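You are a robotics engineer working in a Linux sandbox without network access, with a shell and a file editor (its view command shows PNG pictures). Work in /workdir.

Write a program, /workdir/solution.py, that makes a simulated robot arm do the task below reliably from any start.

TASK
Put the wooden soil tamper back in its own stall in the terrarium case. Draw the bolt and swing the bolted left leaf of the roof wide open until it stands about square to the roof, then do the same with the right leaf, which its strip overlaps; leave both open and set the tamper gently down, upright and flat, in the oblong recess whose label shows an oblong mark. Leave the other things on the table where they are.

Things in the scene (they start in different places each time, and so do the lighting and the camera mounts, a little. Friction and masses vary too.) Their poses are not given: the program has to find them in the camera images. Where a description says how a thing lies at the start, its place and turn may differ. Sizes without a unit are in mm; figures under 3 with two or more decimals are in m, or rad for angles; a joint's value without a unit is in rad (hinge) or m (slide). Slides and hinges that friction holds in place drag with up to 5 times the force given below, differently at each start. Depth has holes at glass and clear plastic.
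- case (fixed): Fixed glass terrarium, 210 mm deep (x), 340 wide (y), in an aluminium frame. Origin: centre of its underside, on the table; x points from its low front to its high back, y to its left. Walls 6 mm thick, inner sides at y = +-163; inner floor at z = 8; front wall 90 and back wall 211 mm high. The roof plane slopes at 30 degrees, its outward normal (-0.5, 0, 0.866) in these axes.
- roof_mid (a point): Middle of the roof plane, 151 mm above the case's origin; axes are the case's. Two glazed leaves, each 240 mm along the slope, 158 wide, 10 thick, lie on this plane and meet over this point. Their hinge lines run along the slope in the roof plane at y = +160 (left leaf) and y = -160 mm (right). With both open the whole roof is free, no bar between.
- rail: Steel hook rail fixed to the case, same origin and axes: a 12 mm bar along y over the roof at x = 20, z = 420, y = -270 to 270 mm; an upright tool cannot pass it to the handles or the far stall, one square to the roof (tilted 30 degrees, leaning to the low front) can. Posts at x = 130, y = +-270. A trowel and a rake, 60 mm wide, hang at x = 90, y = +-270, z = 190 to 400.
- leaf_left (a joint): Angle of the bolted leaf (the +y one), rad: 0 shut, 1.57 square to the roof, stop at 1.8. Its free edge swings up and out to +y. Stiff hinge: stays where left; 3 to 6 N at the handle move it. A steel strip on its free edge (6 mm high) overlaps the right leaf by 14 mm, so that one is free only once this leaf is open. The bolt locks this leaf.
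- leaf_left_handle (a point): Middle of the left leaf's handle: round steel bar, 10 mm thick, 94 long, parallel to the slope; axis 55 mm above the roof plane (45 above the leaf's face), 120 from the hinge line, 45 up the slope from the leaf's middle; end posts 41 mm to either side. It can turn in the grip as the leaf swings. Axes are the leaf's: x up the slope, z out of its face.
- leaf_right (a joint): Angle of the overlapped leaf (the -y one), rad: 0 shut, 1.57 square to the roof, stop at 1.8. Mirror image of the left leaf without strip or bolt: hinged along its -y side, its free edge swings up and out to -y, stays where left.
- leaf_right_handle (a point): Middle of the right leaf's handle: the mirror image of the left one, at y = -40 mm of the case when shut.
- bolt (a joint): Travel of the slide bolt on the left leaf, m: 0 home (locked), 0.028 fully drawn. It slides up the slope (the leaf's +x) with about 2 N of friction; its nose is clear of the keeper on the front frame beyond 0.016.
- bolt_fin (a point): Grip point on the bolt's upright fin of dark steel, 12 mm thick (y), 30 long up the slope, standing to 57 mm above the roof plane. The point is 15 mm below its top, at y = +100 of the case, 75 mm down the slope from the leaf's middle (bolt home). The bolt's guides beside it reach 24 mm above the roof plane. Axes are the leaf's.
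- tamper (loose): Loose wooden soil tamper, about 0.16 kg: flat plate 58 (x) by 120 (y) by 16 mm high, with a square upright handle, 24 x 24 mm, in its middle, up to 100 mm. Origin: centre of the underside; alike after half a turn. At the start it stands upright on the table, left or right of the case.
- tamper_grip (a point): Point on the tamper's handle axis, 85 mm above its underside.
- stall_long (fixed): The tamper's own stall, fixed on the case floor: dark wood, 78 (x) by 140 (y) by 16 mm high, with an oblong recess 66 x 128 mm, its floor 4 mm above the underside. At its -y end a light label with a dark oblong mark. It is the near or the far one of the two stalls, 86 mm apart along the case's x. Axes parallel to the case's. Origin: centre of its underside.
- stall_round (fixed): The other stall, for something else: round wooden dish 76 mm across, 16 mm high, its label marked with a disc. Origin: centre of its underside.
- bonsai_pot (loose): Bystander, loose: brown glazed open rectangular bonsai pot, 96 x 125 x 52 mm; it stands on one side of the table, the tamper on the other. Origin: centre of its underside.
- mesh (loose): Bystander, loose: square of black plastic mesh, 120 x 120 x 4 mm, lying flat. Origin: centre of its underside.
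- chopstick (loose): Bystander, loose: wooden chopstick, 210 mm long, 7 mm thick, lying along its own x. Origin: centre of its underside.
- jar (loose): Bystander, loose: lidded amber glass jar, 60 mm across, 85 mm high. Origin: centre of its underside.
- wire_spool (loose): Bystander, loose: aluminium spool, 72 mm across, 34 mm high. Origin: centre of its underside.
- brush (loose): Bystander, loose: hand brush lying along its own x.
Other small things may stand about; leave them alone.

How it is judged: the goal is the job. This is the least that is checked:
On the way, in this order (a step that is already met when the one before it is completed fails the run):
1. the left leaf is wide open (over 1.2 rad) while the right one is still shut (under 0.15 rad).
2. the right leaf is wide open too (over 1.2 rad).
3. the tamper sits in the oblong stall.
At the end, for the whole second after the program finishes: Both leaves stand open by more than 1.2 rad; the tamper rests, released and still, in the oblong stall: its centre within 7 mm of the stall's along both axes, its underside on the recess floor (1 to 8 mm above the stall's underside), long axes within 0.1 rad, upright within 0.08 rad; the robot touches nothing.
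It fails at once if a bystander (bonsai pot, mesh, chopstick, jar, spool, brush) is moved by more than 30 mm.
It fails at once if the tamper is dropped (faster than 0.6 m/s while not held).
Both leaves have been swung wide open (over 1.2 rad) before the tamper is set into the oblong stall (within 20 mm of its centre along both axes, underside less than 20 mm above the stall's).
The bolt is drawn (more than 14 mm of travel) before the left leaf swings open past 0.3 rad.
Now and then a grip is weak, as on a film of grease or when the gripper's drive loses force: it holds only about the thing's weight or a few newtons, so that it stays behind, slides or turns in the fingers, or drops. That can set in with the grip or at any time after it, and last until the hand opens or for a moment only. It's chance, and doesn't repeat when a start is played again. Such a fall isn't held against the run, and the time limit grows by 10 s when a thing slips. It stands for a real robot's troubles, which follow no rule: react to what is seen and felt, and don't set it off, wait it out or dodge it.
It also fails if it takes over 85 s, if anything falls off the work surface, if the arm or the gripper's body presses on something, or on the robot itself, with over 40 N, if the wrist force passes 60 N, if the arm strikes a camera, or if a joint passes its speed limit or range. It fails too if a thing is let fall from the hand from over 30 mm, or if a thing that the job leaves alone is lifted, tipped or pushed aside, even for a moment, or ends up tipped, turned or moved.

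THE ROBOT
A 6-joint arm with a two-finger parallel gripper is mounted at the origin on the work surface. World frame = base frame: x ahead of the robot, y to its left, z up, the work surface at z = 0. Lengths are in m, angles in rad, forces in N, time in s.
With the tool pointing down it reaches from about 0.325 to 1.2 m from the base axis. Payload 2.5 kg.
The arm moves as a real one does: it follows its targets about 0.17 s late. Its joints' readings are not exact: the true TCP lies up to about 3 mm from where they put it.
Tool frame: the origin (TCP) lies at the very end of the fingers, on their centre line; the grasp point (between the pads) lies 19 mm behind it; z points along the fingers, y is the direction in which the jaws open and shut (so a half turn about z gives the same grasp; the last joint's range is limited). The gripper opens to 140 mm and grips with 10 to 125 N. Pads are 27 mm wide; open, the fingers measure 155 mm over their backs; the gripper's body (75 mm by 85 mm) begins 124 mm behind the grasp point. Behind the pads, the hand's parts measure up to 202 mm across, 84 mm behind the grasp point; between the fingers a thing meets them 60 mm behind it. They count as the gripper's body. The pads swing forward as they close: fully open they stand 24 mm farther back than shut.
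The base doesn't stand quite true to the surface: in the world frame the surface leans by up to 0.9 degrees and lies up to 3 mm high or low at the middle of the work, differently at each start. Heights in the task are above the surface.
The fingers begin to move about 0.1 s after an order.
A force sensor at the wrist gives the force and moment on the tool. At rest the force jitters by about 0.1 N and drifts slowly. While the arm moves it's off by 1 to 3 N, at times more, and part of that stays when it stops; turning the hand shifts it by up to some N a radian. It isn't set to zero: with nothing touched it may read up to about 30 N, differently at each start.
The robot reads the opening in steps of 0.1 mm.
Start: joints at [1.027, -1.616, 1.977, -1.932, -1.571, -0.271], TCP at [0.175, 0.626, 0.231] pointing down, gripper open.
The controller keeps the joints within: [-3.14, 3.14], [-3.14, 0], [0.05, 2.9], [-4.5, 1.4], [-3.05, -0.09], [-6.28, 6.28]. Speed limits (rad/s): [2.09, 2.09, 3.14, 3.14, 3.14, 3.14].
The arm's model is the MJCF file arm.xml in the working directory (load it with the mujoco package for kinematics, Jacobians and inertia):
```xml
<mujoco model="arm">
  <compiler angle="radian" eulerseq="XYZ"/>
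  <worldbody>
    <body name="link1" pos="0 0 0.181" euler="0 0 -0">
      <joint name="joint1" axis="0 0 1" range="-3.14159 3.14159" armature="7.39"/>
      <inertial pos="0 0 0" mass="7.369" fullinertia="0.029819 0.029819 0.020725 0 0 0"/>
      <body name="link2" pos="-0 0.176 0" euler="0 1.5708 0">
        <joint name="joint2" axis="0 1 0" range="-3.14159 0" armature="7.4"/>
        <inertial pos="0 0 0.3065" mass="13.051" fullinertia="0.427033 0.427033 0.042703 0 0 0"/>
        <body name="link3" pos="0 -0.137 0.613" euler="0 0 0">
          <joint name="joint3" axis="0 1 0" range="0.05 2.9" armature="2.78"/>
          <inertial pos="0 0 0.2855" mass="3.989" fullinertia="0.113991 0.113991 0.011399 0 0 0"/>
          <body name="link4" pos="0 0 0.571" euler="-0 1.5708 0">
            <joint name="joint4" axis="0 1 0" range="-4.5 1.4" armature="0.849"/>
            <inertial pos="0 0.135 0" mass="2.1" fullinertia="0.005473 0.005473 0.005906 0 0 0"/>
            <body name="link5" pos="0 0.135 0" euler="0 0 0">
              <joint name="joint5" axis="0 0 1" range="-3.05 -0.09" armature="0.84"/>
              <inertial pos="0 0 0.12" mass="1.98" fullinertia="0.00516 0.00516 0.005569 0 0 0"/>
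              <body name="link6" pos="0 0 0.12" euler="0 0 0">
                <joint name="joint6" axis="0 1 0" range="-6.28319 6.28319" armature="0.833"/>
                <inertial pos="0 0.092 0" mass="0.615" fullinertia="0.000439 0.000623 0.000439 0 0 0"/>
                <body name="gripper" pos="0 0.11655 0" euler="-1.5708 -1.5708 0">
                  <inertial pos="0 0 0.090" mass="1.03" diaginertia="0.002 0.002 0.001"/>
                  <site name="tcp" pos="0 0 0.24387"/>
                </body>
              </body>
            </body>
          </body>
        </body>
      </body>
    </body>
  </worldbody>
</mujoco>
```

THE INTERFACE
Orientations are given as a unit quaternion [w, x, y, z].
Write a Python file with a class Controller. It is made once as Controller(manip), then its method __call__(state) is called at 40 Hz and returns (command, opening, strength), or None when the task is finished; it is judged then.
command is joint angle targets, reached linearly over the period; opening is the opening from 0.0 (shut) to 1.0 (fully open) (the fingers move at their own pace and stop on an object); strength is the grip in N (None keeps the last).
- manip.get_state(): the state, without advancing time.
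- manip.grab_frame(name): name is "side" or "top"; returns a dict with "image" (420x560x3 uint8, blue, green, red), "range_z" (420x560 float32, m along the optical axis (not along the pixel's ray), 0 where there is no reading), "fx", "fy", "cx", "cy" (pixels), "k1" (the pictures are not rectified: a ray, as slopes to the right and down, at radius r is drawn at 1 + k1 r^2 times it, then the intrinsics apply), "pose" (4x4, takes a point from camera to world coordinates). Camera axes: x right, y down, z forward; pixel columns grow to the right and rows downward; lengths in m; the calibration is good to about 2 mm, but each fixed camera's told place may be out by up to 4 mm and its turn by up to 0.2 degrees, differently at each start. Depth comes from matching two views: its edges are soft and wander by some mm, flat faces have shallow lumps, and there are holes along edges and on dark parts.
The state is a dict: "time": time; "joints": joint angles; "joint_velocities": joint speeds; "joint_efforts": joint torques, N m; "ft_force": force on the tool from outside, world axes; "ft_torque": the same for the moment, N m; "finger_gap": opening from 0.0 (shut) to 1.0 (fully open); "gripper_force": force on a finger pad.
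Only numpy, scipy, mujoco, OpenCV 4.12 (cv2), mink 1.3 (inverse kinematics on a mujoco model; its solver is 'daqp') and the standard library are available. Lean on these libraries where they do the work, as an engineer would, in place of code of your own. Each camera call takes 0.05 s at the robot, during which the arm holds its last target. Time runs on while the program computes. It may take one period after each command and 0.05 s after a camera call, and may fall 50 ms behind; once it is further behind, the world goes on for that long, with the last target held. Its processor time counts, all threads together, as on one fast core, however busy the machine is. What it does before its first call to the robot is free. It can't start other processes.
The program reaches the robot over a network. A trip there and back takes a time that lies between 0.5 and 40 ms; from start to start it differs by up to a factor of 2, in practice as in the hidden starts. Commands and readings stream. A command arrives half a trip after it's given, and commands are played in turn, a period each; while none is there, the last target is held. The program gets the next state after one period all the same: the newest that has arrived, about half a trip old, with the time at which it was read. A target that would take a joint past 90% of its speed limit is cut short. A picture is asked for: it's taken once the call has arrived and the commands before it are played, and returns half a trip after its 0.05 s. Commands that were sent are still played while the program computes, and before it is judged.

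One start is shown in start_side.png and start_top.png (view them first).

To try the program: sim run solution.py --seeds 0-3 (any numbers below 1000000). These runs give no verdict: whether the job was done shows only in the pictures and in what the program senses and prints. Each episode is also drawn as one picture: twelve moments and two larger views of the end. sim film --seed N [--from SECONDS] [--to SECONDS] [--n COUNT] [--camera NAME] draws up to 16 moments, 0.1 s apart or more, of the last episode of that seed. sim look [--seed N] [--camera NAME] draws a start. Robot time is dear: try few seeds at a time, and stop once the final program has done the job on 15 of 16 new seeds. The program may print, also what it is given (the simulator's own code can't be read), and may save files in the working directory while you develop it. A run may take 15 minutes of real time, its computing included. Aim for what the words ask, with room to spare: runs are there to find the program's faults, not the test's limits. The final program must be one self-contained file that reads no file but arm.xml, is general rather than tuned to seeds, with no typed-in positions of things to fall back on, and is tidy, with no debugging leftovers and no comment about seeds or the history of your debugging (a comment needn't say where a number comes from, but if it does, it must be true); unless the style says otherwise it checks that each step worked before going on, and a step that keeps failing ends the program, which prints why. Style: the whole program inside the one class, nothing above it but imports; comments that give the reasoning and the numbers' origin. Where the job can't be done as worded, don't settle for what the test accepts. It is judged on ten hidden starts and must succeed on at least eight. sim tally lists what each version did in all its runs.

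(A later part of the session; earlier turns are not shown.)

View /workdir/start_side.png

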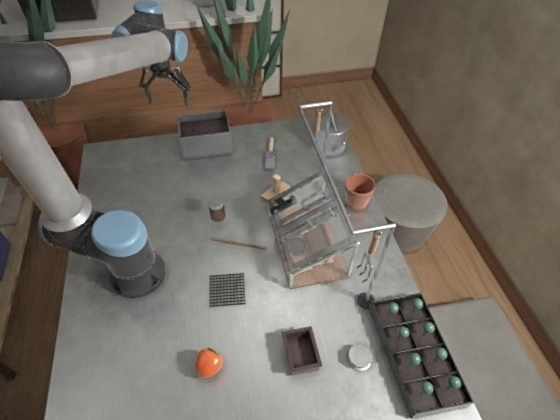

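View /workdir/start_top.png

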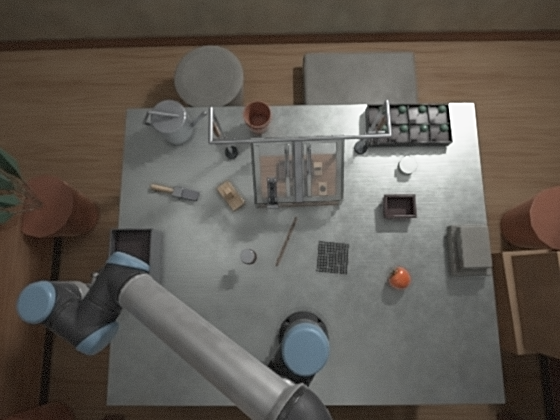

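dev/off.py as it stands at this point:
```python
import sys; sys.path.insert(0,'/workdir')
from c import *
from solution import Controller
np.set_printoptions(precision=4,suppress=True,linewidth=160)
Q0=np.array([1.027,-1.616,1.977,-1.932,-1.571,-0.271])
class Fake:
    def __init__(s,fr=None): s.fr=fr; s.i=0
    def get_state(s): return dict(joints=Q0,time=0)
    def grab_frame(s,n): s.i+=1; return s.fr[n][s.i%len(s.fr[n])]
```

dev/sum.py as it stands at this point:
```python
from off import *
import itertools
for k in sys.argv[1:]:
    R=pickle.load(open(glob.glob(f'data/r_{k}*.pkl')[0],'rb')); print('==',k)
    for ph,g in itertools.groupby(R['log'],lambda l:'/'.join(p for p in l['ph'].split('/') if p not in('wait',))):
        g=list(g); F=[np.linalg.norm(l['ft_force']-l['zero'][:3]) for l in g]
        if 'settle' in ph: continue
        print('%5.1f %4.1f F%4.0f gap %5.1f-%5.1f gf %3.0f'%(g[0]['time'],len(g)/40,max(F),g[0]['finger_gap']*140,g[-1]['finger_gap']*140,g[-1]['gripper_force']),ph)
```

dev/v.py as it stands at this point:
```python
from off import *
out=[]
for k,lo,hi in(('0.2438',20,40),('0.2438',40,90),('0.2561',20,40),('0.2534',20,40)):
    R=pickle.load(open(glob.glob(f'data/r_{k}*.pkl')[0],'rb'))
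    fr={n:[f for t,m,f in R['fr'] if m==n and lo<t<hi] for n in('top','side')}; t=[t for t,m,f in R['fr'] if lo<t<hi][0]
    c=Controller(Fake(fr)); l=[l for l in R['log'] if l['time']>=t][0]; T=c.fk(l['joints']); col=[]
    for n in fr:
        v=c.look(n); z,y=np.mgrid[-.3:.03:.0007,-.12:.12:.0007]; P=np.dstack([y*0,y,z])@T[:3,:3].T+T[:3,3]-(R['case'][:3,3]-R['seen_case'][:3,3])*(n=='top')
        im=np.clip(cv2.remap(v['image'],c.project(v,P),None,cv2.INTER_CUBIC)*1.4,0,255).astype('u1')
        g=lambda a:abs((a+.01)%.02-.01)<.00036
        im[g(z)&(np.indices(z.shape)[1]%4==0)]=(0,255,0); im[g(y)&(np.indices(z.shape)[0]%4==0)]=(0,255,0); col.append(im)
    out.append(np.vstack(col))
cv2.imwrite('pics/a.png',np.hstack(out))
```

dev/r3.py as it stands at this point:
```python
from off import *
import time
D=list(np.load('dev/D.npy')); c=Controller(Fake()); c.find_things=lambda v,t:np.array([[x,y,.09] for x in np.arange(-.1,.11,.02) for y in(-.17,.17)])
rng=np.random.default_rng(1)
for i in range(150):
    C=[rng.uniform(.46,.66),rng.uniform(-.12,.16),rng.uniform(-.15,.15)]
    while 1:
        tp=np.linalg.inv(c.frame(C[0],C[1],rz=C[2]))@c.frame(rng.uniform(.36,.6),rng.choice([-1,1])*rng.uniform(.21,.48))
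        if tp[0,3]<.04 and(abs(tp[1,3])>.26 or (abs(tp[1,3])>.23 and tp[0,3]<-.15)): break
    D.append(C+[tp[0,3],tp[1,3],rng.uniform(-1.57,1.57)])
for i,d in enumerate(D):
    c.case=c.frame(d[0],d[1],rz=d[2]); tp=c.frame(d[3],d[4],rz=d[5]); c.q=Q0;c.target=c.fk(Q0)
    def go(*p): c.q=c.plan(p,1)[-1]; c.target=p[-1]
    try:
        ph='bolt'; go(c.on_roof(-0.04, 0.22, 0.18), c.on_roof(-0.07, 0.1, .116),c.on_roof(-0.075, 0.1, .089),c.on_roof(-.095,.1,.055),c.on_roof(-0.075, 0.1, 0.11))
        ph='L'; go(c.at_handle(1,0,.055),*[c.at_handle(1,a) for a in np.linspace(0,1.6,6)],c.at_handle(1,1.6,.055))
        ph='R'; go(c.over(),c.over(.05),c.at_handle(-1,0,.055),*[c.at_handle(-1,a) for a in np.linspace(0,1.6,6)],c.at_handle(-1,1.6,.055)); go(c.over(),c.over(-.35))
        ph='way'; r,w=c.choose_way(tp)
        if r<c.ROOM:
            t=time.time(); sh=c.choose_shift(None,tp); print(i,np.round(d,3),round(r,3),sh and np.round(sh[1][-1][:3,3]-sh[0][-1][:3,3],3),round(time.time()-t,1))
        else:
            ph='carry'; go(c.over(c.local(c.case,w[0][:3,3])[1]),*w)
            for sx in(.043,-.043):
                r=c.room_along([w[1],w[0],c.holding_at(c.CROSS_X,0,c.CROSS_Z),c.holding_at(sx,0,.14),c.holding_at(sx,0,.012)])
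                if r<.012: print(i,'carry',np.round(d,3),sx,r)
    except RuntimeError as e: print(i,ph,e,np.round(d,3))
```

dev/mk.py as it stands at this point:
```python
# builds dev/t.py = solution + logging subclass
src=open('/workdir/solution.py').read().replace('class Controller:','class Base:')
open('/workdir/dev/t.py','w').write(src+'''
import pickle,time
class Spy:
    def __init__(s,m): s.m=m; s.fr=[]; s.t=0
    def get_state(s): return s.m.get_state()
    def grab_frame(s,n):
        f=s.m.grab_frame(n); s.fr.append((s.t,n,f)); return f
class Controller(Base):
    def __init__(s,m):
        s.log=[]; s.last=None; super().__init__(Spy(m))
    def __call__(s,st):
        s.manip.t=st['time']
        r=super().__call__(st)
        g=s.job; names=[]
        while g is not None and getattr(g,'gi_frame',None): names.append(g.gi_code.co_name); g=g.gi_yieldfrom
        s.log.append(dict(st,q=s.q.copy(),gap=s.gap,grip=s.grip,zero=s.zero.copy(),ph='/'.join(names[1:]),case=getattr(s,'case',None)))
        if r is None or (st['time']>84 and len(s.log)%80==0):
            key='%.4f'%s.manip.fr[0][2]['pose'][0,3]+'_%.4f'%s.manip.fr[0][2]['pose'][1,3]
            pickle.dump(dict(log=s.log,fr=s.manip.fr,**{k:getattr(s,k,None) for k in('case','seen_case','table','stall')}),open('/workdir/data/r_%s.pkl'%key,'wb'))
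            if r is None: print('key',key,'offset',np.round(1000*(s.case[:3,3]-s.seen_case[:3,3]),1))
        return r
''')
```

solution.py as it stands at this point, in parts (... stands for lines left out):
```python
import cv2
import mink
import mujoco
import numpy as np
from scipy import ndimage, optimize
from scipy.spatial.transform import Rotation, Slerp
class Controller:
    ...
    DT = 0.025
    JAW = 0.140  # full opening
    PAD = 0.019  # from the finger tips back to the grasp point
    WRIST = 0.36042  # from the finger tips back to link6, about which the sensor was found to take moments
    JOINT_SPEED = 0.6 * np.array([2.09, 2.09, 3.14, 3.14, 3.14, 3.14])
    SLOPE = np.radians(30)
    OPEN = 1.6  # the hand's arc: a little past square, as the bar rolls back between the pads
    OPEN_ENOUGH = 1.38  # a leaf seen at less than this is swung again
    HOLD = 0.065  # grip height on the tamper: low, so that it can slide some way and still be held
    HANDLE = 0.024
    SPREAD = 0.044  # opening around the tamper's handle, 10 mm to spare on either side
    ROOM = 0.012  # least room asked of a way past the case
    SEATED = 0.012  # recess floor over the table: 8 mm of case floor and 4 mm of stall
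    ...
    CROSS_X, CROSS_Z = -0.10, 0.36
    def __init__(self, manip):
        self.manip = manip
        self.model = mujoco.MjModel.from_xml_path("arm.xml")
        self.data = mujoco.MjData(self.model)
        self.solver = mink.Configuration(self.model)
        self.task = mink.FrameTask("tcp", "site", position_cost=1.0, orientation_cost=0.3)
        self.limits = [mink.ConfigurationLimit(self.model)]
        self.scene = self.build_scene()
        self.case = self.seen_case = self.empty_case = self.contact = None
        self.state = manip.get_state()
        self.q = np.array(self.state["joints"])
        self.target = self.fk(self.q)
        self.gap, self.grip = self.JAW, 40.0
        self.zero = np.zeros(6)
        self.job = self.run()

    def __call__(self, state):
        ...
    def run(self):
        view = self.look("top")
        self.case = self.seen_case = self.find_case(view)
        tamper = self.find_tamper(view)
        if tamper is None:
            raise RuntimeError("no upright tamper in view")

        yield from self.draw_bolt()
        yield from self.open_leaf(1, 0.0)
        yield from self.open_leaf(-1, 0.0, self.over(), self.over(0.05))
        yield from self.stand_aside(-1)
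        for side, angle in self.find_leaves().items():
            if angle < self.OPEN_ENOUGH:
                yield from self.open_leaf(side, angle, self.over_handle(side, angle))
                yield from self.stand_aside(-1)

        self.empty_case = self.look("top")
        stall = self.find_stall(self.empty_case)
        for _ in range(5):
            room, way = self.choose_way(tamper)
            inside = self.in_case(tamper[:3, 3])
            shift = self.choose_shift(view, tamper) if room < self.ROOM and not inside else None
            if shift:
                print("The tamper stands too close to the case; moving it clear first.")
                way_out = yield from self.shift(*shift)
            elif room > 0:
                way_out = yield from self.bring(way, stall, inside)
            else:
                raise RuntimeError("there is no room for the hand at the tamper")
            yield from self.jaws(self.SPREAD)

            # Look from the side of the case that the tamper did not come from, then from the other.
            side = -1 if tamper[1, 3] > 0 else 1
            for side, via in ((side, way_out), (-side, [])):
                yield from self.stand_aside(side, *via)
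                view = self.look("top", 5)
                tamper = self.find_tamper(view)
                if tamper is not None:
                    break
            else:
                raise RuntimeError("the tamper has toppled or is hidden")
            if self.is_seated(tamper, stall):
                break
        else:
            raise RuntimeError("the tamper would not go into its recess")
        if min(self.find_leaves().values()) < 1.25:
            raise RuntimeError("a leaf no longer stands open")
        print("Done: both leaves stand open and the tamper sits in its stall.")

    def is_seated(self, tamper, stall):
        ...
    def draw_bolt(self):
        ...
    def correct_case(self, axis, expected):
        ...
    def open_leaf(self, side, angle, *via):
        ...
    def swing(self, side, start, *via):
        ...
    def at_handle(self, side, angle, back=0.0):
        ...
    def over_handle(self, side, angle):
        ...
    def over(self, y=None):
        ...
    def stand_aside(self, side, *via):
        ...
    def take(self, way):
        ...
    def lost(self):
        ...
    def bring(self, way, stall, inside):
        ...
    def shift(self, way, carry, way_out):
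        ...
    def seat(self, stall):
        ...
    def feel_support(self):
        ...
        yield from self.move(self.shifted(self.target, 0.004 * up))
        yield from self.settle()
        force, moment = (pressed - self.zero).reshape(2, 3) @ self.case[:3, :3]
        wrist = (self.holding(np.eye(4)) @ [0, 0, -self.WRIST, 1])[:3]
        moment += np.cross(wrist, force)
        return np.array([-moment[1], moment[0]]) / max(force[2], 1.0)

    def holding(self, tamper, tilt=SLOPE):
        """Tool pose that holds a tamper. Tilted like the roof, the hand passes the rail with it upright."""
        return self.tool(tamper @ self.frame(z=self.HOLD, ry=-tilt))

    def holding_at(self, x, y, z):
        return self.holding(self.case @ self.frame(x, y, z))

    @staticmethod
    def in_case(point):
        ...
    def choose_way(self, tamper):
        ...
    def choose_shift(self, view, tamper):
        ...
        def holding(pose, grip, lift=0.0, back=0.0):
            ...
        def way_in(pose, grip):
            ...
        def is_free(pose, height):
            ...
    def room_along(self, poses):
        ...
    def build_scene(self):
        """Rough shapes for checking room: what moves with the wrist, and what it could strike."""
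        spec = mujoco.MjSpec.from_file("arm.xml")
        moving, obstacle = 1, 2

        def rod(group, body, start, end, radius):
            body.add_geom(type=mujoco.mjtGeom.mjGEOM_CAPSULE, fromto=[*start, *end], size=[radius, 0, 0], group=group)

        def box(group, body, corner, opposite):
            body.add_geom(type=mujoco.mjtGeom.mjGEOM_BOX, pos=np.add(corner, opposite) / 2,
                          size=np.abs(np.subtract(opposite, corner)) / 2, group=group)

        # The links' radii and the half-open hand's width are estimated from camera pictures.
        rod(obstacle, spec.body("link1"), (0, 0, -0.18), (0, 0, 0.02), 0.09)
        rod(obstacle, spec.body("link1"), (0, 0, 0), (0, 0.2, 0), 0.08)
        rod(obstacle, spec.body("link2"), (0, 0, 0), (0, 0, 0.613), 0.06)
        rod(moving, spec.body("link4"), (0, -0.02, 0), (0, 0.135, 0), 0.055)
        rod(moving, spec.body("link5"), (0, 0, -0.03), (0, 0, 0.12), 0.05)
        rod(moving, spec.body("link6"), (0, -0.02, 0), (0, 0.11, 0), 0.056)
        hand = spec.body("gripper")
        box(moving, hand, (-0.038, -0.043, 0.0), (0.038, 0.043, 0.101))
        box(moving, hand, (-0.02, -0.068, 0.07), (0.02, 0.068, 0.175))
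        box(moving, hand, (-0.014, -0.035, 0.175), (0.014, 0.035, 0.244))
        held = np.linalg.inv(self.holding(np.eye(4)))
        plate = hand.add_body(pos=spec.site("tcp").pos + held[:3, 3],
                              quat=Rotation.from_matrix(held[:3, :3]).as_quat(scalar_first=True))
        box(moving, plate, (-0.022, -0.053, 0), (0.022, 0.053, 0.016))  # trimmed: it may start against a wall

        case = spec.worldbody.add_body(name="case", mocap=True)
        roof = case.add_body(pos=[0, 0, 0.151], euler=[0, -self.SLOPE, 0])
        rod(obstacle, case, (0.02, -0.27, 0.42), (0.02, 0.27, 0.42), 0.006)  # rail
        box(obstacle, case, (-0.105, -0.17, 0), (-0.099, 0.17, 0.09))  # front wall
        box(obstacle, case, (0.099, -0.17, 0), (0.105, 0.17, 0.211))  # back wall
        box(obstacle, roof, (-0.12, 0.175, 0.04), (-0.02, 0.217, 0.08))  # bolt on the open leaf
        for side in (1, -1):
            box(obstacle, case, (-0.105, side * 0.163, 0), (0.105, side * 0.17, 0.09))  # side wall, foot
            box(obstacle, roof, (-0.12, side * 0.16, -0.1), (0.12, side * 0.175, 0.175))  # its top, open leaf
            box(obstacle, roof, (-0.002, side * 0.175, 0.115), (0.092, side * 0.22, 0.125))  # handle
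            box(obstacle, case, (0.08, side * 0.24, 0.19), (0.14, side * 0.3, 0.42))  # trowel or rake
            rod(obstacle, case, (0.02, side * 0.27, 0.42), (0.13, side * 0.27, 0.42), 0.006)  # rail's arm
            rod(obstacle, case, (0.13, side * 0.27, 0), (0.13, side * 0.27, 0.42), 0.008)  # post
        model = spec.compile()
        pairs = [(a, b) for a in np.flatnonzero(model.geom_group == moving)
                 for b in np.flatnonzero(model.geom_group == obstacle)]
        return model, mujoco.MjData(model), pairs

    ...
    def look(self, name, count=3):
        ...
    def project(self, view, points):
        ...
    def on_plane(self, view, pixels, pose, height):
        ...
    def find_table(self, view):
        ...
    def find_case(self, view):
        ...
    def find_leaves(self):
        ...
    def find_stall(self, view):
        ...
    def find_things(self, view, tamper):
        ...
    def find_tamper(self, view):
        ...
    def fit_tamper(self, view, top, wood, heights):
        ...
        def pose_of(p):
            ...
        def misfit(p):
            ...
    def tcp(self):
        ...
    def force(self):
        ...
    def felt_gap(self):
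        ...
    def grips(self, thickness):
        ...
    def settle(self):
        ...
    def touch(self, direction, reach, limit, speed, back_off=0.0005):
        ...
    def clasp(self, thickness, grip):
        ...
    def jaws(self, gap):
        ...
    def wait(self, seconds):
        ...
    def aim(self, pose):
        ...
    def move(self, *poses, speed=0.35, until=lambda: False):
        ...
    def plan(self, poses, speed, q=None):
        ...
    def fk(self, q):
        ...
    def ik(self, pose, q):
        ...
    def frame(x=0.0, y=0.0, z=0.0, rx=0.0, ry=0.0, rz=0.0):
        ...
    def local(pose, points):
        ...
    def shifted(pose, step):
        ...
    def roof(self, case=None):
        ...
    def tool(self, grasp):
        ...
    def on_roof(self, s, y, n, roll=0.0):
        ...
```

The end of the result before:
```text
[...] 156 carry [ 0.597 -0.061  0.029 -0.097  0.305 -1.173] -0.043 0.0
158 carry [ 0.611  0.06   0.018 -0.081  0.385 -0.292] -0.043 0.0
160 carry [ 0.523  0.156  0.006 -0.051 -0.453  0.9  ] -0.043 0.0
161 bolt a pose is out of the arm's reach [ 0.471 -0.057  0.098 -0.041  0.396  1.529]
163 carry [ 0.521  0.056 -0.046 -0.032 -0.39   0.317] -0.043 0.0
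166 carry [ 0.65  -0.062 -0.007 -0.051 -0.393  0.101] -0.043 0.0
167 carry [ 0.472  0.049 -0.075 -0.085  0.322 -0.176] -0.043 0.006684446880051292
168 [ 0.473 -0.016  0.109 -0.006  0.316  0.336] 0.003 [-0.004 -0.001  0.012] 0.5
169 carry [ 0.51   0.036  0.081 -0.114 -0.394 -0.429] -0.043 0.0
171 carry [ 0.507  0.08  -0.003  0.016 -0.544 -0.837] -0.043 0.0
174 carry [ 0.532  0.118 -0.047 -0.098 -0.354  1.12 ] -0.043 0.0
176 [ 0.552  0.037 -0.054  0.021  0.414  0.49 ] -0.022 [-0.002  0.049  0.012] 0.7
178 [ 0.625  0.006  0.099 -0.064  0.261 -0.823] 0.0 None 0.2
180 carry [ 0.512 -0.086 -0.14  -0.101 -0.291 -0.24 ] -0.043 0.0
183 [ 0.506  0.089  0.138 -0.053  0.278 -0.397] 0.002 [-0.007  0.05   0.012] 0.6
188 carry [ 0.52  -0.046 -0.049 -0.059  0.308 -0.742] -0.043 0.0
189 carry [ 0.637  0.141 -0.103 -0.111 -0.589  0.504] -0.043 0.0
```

```bash
cd /workdir; cat > dev/ed.py <<'E'
s=open('solution.py').read()
def between(a,b,new):
    global s
    i=s.index(a); j=s.index(b,i); s=s[:i]+new+s[j:]
between('''        box(moving, hand, (-0.038''','''
        case = spec.worldbody''','''        held = np.linalg.inv(self.holding(np.eye(4)))
        plate = hand.add_body(pos=spec.site("tcp").pos + held[:3, 3],
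                              quat=Rotation.from_matrix(held[:3, :3]).as_quat(scalar_first=True))
        rod(moving, hand, (0, 0, 0), (0, 0, 0.07), 0.047)
        for sign in (1, -1):
            rod(moving, hand, (0, sign * 0.048, 0.085), (0, sign * 0.04, 0.165), 0.022)  # knuckles
            rod(moving, hand, (0, sign * 0.022, 0.165), (0, sign * 0.022, 0.235), 0.015)  # finger
            # The plate's long edges, 4 mm undersize: it may start out against a wall.
            rod(moving, plate, (sign * 0.017, -0.048, 0.008), (sign * 0.017, 0.048, 0.008), 0.008)
''')
s=s.replace('''what it could strike."""
''','''what it could strike.

        The moving shapes are all capsules, as MuJoCo's box-to-box distances are not dependable.
        """
''')
open('solution.py','w').write(s)
E
python dev/ed.py; python dev/r3.py; python - <<'E'
import numpy as np
D=np.load('/workdir/dev/D.npy'); c,s=np.cos(D[:,2]),np.sin(D[:,2])
print(np.sort(np.hypot(D[:,0]-.289*c-.1*s,D[:,1]-.289*s+.1*c)).round(3)); print(np.sort(np.hypot(D[:,0],D[:,1])).round(3)); print(np.sort(D[:,2]-np.arctan2(D[:,1],D[:,0])).round(2))
E
```

```text
19 [ 0.515 -0.057 -0.131 -0.004  0.341  1.279] -0.016 [-0.055  0.004  0.012] 1.7
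25 carry [ 0.474  0.056 -0.035 -0.035 -0.418  0.847] -0.043 0.008304347185402627
37 [ 0.514 -0.016  0.062 -0.01  -0.268  0.071] -0.0 [ 0.003 -0.05   0.012] 0.4
44 [ 0.483  0.055  0.083  0.027  0.278 -1.374] -0.006 [-0.05  -0.004  0.012] 1.5
52 [ 0.481  0.057 -0.036 -0.029  0.323  0.974] -0.024 [-0.058 -0.002  0.012] 0.9
58 [ 0.475  0.017 -0.086 -0.112  0.321  0.895] -0.0 [-0.008 -0.003  0.012] 0.5
62 [ 0.539  0.143 -0.09   0.034  0.275 -0.44 ] -0.016 None 0.2
66 [ 0.505  0.037 -0.034  0.032  0.406  0.73 ] -0.02 [0.002 0.05  0.012] 0.6
70 carry [ 0.469 -0.071 -0.092 -0.018  0.403  1.436] -0.043 0.009107577407873657
74 [ 0.491 -0.012 -0.144 -0.074 -0.27  -0.268] 0.008 [-0.002  0.001  0.012] 0.3
79 bolt a pose is out of the arm's reach [ 0.465 -0.102  0.139 -0.     0.465  0.18 ]
81 carry [ 0.471 -0.012  0.018  0.032 -0.306  1.404] -0.043 0.006348965123447181
102 bolt a pose is out of the arm's reach [ 0.46  -0.075  0.066  0.03   0.544 -0.741]
104 [ 0.514  0.055  0.091 -0.107  0.267 -0.137] -0.007 [-0.005  0.05   0.012] 0.7
107 [0.572 0.098 0.129 0.039 0.324 0.551] -0.013 [-0.104 -0.015  0.012] 1.7
109 carry [ 0.477 -0.016 -0.052  0.021 -0.429 -1.137] -0.043 0.00784709738872369
118 [ 0.557  0.1   -0.042 -0.081  0.34   1.303] 0.003 [-0.009 -0.007  0.012] 0.5
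129 [ 0.507  0.118  0.064 -0.079  0.319  1.359] 0.002 [-0.009 -0.008  0.012] 0.5
135 bolt a pose is out of the arm's reach [ 0.467 -0.107  0.111  0.032  0.531 -0.57 ]
147 [ 0.472  0.114  0.142 -0.053  0.333  0.759] 0.011 [-0.007  0.049  0.012] 1.0
149 bolt a pose is out of the arm's reach [ 0.468 -0.083  0.092  0.031 -0.313  0.487]
150 carry [ 0.461  0.023  0.068 -0.1   -0.367 -0.777] -0.043 -0.0006008529815174912
161 bolt a pose is out of the arm's reach [ 0.471 -0.057  0.098 -0.041  0.396  1.529]
167 carry [ 0.472  0.049 -0.075 -0.085  0.322 -0.176] -0.043 0.006684446880051292
168 [ 0.473 -0.016  0.109 -0.006  0.316  0.336] 0.008 [-0.004 -0.001  0.012] 0.5
176 [ 0.552  0.037 -0.054  0.021  0.414  0.49 ] -0.022 [-0.002  0.049  0.012] 1.3
[0.218 0.22  0.22  0.226 0.229 0.234 0.242 0.252 0.254 0.257 0.292 0.295
 0.296 0.3   0.301 0.311 0.311 0.316 0.317 0.324 0.326 0.328 0.33  0.334
 0.335 0.337 0.338 0.346 0.359 0.361 0.366 0.371 0.38  0.389 0.392 0.403
 0.408 0.409 0.424 0.437]
[0.478 0.502 0.505 0.508 0.51  0.514 0.516 0.518 0.52  0.522 0.532 0.555
 0.555 0.555 0.568 0.573 0.574 0.578 0.587 0.59  0.59  0.591 0.592 0.592
 0.593 0.597 0.602 0.605 0.61  0.611 0.616 0.616 0.62  0.622 0.625 0.634
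 0.636 0.641 0.645 0.648]
[-0.39 -0.35 -0.29 -0.29 -0.26 -0.23 -0.22 -0.22 -0.22 -0.19 -0.17 -0.15
 -0.13 -0.13 -0.13 -0.12 -0.11 -0.06 -0.06 -0.04 -0.03 -0.02 -0.02  0.02
  0.04  0.05  0.05  0.06  0.08  0.08  0.08  0.09  0.1   0.1   0.11  0.11
  0.11  0.13  0.14  0.23]
```

```bash
cd /workdir; cat > dev/ed.py <<'E'
s=open('solution.py').read()
def rep(a,b):
    global s
    assert s.count(a)==1,a
    s=s.replace(a,b)
rep('''        self.scene = self.build_scene()
''','')
rep("self.case = self.seen_case = self.empty_case = self.contact = None","self.case = self.seen_case = self.empty_case = self.contact = self.tilt = self.scene = None")
rep('''        stall = self.find_stall(self.empty_case)
''','''        stall = self.find_stall(self.empty_case)
        # To reach the far stall the hand must lean like the roof to pass the rail. At the near one
        # less lean will do, which keeps the wrist off the arm's own shoulder.
        self.tilt = self.SLOPE if stall[0] > 0 else np.radians(22)
        self.scene = self.build_scene()
''')
rep('''    def holding(self, tamper, tilt=SLOPE):
        """Tool pose that holds a tamper. Tilted like the roof, the hand passes the rail with it upright."""
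        return self.tool(tamper @ self.frame(z=self.HOLD, ry=-tilt))
''','''    def holding(self, tamper, tilt=None):
        """Tool pose that holds a tamper, jaws along its plate, the hand leaning to its -x."""
        return self.tool(tamper @ self.frame(z=self.HOLD, ry=-(tilt or self.tilt)))
''')
open('solution.py','w').write(s)
E
python dev/ed.py; sed -i 's/^rng=/c.tilt=np.radians(22); c.scene=c.build_scene()\nrng=/; s/for sx in(.043,-.043)/for sx in(-.043,)/' dev/r3.py; python dev/r3.py | grep -v bolt
cat > dev/v.py <<'E'
from off import *
O=[]
for s in range(12):
    c=Controller(Fake(load(s))); v=c.look('top'); c.case=c.seen_case=C=c.find_case(v); tp=c.find_tamper(v); P=c.find_things(v,tp)
    im=v['image'].astype('u1'); uv=c.project(v,P@C[:3,:3].T+C[:3,3]).round().astype(int); im[uv[:,1],uv[:,0]]=(0,0,255); O.append(im[90:320,110:490])
cv2.imwrite('pics/a.png',cv2.resize(np.vstack([np.hstack(O[i:i+4]) for i in range(0,12,4)]),None,fx=1.3,fy=1.3))
E
python dev/v.py
```

View /workdir/pics/a.png

```text
4 [ 0.573  0.006 -0.125 -0.044 -0.275 -0.128] 0.002 [-0.006 -0.05   0.012] 0.7
19 [ 0.515 -0.057 -0.131 -0.004  0.341  1.279] -0.021 [-0.055  0.004  0.012] 1.8
37 [ 0.514 -0.016  0.062 -0.01  -0.268  0.071] -0.014 [ 0.003 -0.05   0.012] 0.7
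44 [ 0.483  0.055  0.083  0.027  0.278 -1.374] -0.0 [-0.05  -0.004  0.012] 1.5
52 [ 0.481  0.057 -0.036 -0.029  0.323  0.974] -0.016 [-0.011 -0.005  0.012] 0.5
62 [ 0.539  0.143 -0.09   0.034  0.275 -0.44 ] -0.001 None 0.4
66 [ 0.505  0.037 -0.034  0.032  0.406  0.73 ] -0.01 [-0.005  0.048  0.012] 1.4
104 [ 0.514  0.055  0.091 -0.107  0.267 -0.137] -0.01 [-0.005  0.05   0.012] 1.2
107 [0.572 0.098 0.129 0.039 0.324 0.551] 0.002 [-0.056 -0.009  0.012] 1.8
118 [ 0.557  0.1   -0.042 -0.081  0.34   1.303] 0.006 [-0.009 -0.007  0.012] 0.5
131 [ 0.532  0.032  0.031 -0.005  0.418  1.054] 0.012 [-0.008 -0.005  0.012] 0.8
176 [ 0.552  0.037 -0.054  0.021  0.414  0.49 ] -0.008 [-0.002  0.049  0.012] 1.5
178 [ 0.625  0.006  0.099 -0.064  0.261 -0.823] 0.011 [-0.005  0.05   0.012] 0.8
183 [ 0.506  0.089  0.138 -0.053  0.278 -0.397] 0.011 [-0.007  0.05   0.012] 0.8
```

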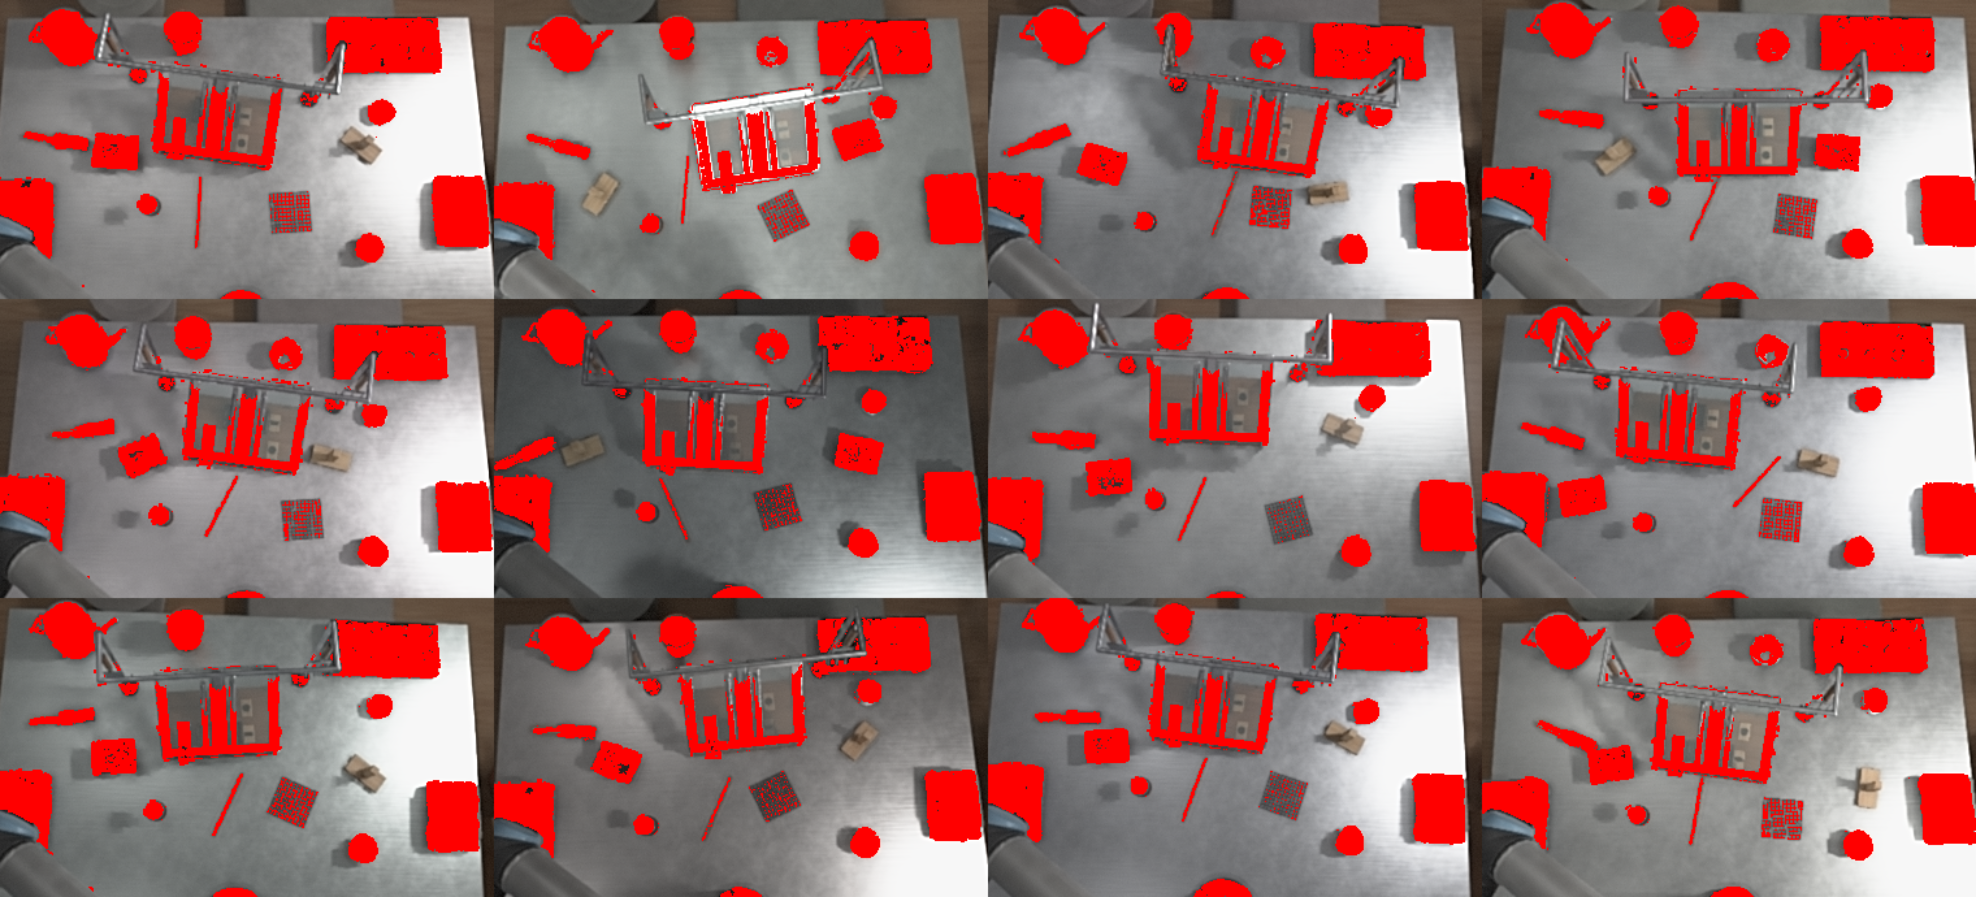

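```bash
cd /workdir; python - <<'E'
s=open('dev/mk.py').read()
s=s.replace("    def __call__(s,st):","""    def is_seated(s,t,stall):
        r=super().is_seated(t,stall); print('seen',np.round((t[:3,3]-[*stall,.012])*1000,1),'tilt',np.round(t[:2,2],3),'yaw',round(t[0,1],3),'stall',stall.round(3),r); return r
    def find_leaves(s):
        r=super().find_leaves(); print('leaves',np.round(list(r.values()),2),end=' '); return r
    def __call__(s,st):""")
open('dev/mk.py','w').write(s)
E
python dev/mk.py; for s in 4 19 37 25; do sim run dev/t.py --seeds $s; done
```

```text
seed 4: ran (51.47 s, 0.39 s of it while the program computed)
  peaks (forces smoothed over 0.04 s; joint_speed as a share of its limit): {'wrist_N': 21.81, 'joint_speed': 0.55}
  printed:
    leaves [1.52 1.53] seen [ 0.4  1.5 -0.1] tilt [-0.006 -0.013] yaw 0.018 stall [ 0.044 -0.001] True
    leaves [1.52 1.54] Done: both leaves stand open and the tamper sits in its stall.
    key 0.2515_0.0514 offset [ 1.5  2.3 11.3]
seed 4 drawn, picture: /workdir/pics/film_48_4.png
1 run
seed 19: ran (66.98 s, 1.72 s of it while the program computed)
  peaks (forces smoothed over 0.04 s; joint_speed as a share of its limit): {'wrist_N': 24.83, 'joint_speed': 0.6}
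  printed:
    leaves [1.5  1.55] The tamper stands too close to the case; moving it clear first.
    seen [-11.6 336.  -12. ] tilt [0. 0.] yaw 0.018 stall [-0.043  0.002] False
    seen [-0.  -0.2 -0.9] tilt [0.028 0.004] yaw -0.02 stall [-0.043  0.002] True
    leaves [1.5  1.55] Done: both leaves stand open and the tamper sits in its stall.
    key 0.2571_0.0410 offset [-1.9 -5.5  5.9]
seed 19 drawn, picture: /workdir/pics/film_49_19.png
1 run
seed 37: ran (63.95 s, 0.78 s of it while the program computed)
  peaks (forces smoothed over 0.04 s; joint_speed as a share of its limit): {'wrist_N': 23.14, 'joint_speed': 0.6}
  printed:
    leaves [1.5  1.54] The tamper stands too close to the case; moving it clear first.
    seen [ -52.6 -306.   -12. ] tilt [0. 0.] yaw 0.005 stall [ 0.043 -0.011] False
    seen [-1.7 -1.5 -0.9] tilt [-0.009 -0.01 ] yaw 0.002 stall [ 0.043 -0.011] True
    leaves [1.51 1.56] Done: both leaves stand open and the tamper sits in its stall.
    key 0.2479_0.0950 offset [-0.  -1.2 -2.8]
seed 37 drawn, picture: /workdir/pics/film_50_37.png
1 run
seed 25: ran (51.78 s, 0.21 s of it while the program computed)
  peaks (forces smoothed over 0.04 s; joint_speed as a share of its limit): {'wrist_N': 24.08, 'joint_speed': 0.59}
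  printed:
    leaves [1.52 1.53] seen [-2.6 -0.2 -1.3] tilt [-0.002 -0.   ] yaw -0.028 stall [ 0.042 -0.01 ] True
    leaves [1.53 1.54] Done: both leaves stand open and the tamper sits in its stall.
    key 0.2619_0.0518 offset [ 5.6 -0.7  3.6]
seed 25 drawn, picture: /workdir/pics/film_51_25.png
1 run
```

View /workdir/pics/film_49_19.png

```bash
cd /workdir; python dev/sum.py 0.2571_0.0410; python dev/sum.py 0.2515_0.0514 | head -8
```

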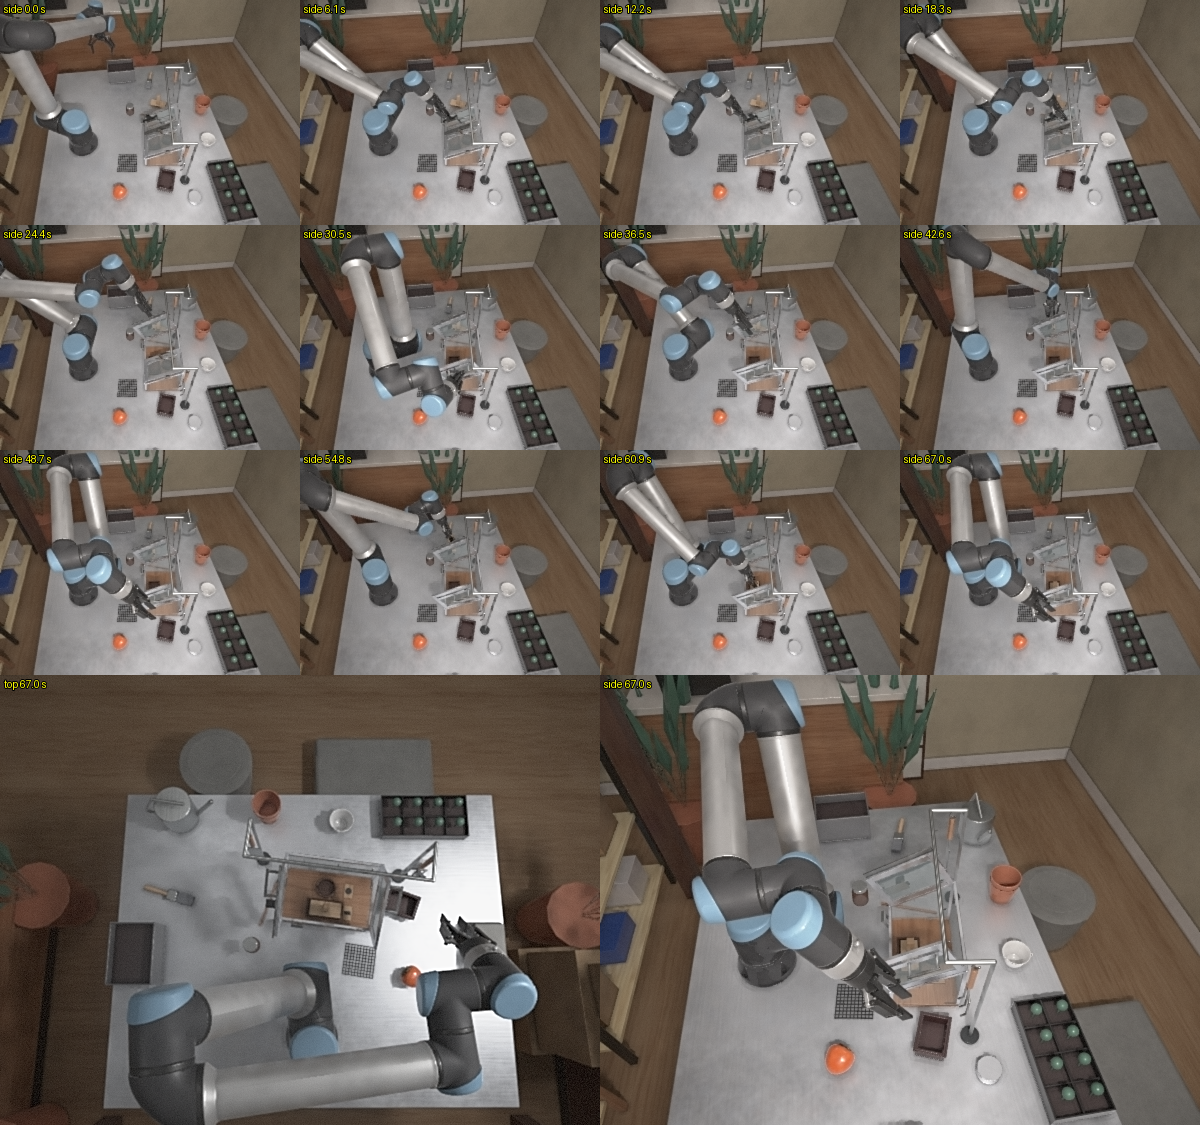

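```text
== 0.2571_0.0410
  0.0  2.4 F  19 gap 140.0-  0.0 gf   0 draw_bolt/move
  3.0  1.1 F   3 gap   0.0-  0.0 gf   1 draw_bolt/touch
  4.1  0.4 F  20 gap   0.0-  0.0 gf   0 draw_bolt/move
  4.5  0.4 F   1 gap  -0.0- 39.9 gf   0 draw_bolt/jaws
  5.0  0.7 F   1 gap  39.9- 39.9 gf   0 draw_bolt/move
  6.0  1.4 F  21 gap  39.9-  9.6 gf  57 draw_bolt/clasp
  7.8  1.9 F   2 gap   9.6-  9.6 gf  57 draw_bolt/touch
  9.7  0.2 F   1 gap   9.6-  9.6 gf  57 draw_bolt
  9.9  0.3 F  16 gap   9.6- 30.0 gf   0 draw_bolt/jaws
 10.2  0.8 F  16 gap  30.0- 30.0 gf   0 draw_bolt/move
 11.0  0.4 F  16 gap  30.0-  0.0 gf   0 draw_bolt/jaws
 11.7  3.4 F  16 gap   0.0-  0.0 gf   6 draw_bolt/touch
 15.1  0.8 F  28 gap   0.0- -0.0 gf   0 draw_bolt/move
 15.9  1.0 F   3 gap  -0.0- 39.9 gf   0 open_leaf/swing/move
 17.4  0.8 F  17 gap  39.9-  6.7 gf  74 open_leaf/swing/clasp
 18.3  4.0 F  19 gap   6.7-  6.5 gf  68 open_leaf/swing
 22.3  0.4 F  12 gap   6.5- 39.9 gf   0 open_leaf/swing/jaws
 22.7  2.8 F   3 gap  39.9- 39.9 gf   0 open_leaf/swing/move
 26.0  0.9 F  15 gap  39.9-  6.7 gf  74 open_leaf/swing/clasp
 26.9  4.0 F  19 gap   6.7-  6.5 gf  68 open_leaf/swing
 30.9  0.4 F  13 gap   6.5- 39.9 gf   0 open_leaf/swing/jaws
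 31.3  0.6 F   2 gap  39.9- 39.9 gf   0 open_leaf/swing/move
 31.9  1.2 F   5 gap  39.9- 39.9 gf   0 stand_aside/move
 33.1  0.1 F   1 gap  39.9- 39.9 gf   0 stand_aside
 33.2  3.9 F   4 gap  39.9- 44.0 gf   0 shift/take/move
 39.4  0.7 F   2 gap  44.0- 23.3 gf  31 shift/take/clasp
 40.1  1.9 F   3 gap  23.3- 23.3 gf  31 shift/move
 42.3  1.3 F   3 gap  23.3- 23.3 gf  31 shift/touch
 43.5  0.3 F  20 gap  23.3- 44.0 gf   0 jaws
 43.9  3.9 F   5 gap  44.0- 44.0 gf   0 stand_aside/move
 47.8  0.1 F   2 gap  44.0- 44.0 gf   0 stand_aside
 48.0  3.6 F   5 gap  44.0- 44.0 gf   0 bring/take/move
 52.4  0.7 F   2 gap  44.0- 23.4 gf  29 bring/take/clasp
 53.1  1.1 F   3 gap  23.4- 23.4 gf  29 bring/move
 54.3  0.1 F   2 gap  23.4- 23.4 gf  29 bring
 54.4  3.3 F   5 gap  23.4- 23.4 gf  29 bring/move
 58.2  1.8 F   1 gap  23.4- 23.4 gf  29 bring/seat/touch
 60.2  1.9 F   1 gap  23.4- 23.4 gf  29 bring/seat/touch
 62.2  0.3 F  12 gap  23.4- 44.0 gf   0 jaws
 62.5  2.2 F   4 gap  44.0- 44.0 gf   0 stand_aside/move
 64.8  0.1 F   3 gap  44.0- 44.0 gf   0 stand_aside
 65.0  0.0 F   2 gap  44.0- 44.0 gf   0 
== 0.2515_0.0514
  0.0  2.3 F  15 gap 140.0-  0.0 gf   0 draw_bolt/move
  3.0  0.7 F   1 gap   0.0-  0.0 gf   0 draw_bolt/touch
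  3.6  0.4 F  19 gap   0.0-  0.0 gf   0 draw_bolt/move
  4.0  0.4 F   1 gap   0.0- 39.9 gf   0 draw_bolt/jaws
  4.5  0.7 F   1 gap  39.9- 39.9 gf   0 draw_bolt/move
  5.5  1.2 F  19 gap  39.9-  9.6 gf  57 draw_bolt/clasp
  7.0  1.9 F   1 gap   9.6-  9.6 gf  57 draw_bolt/touch
```

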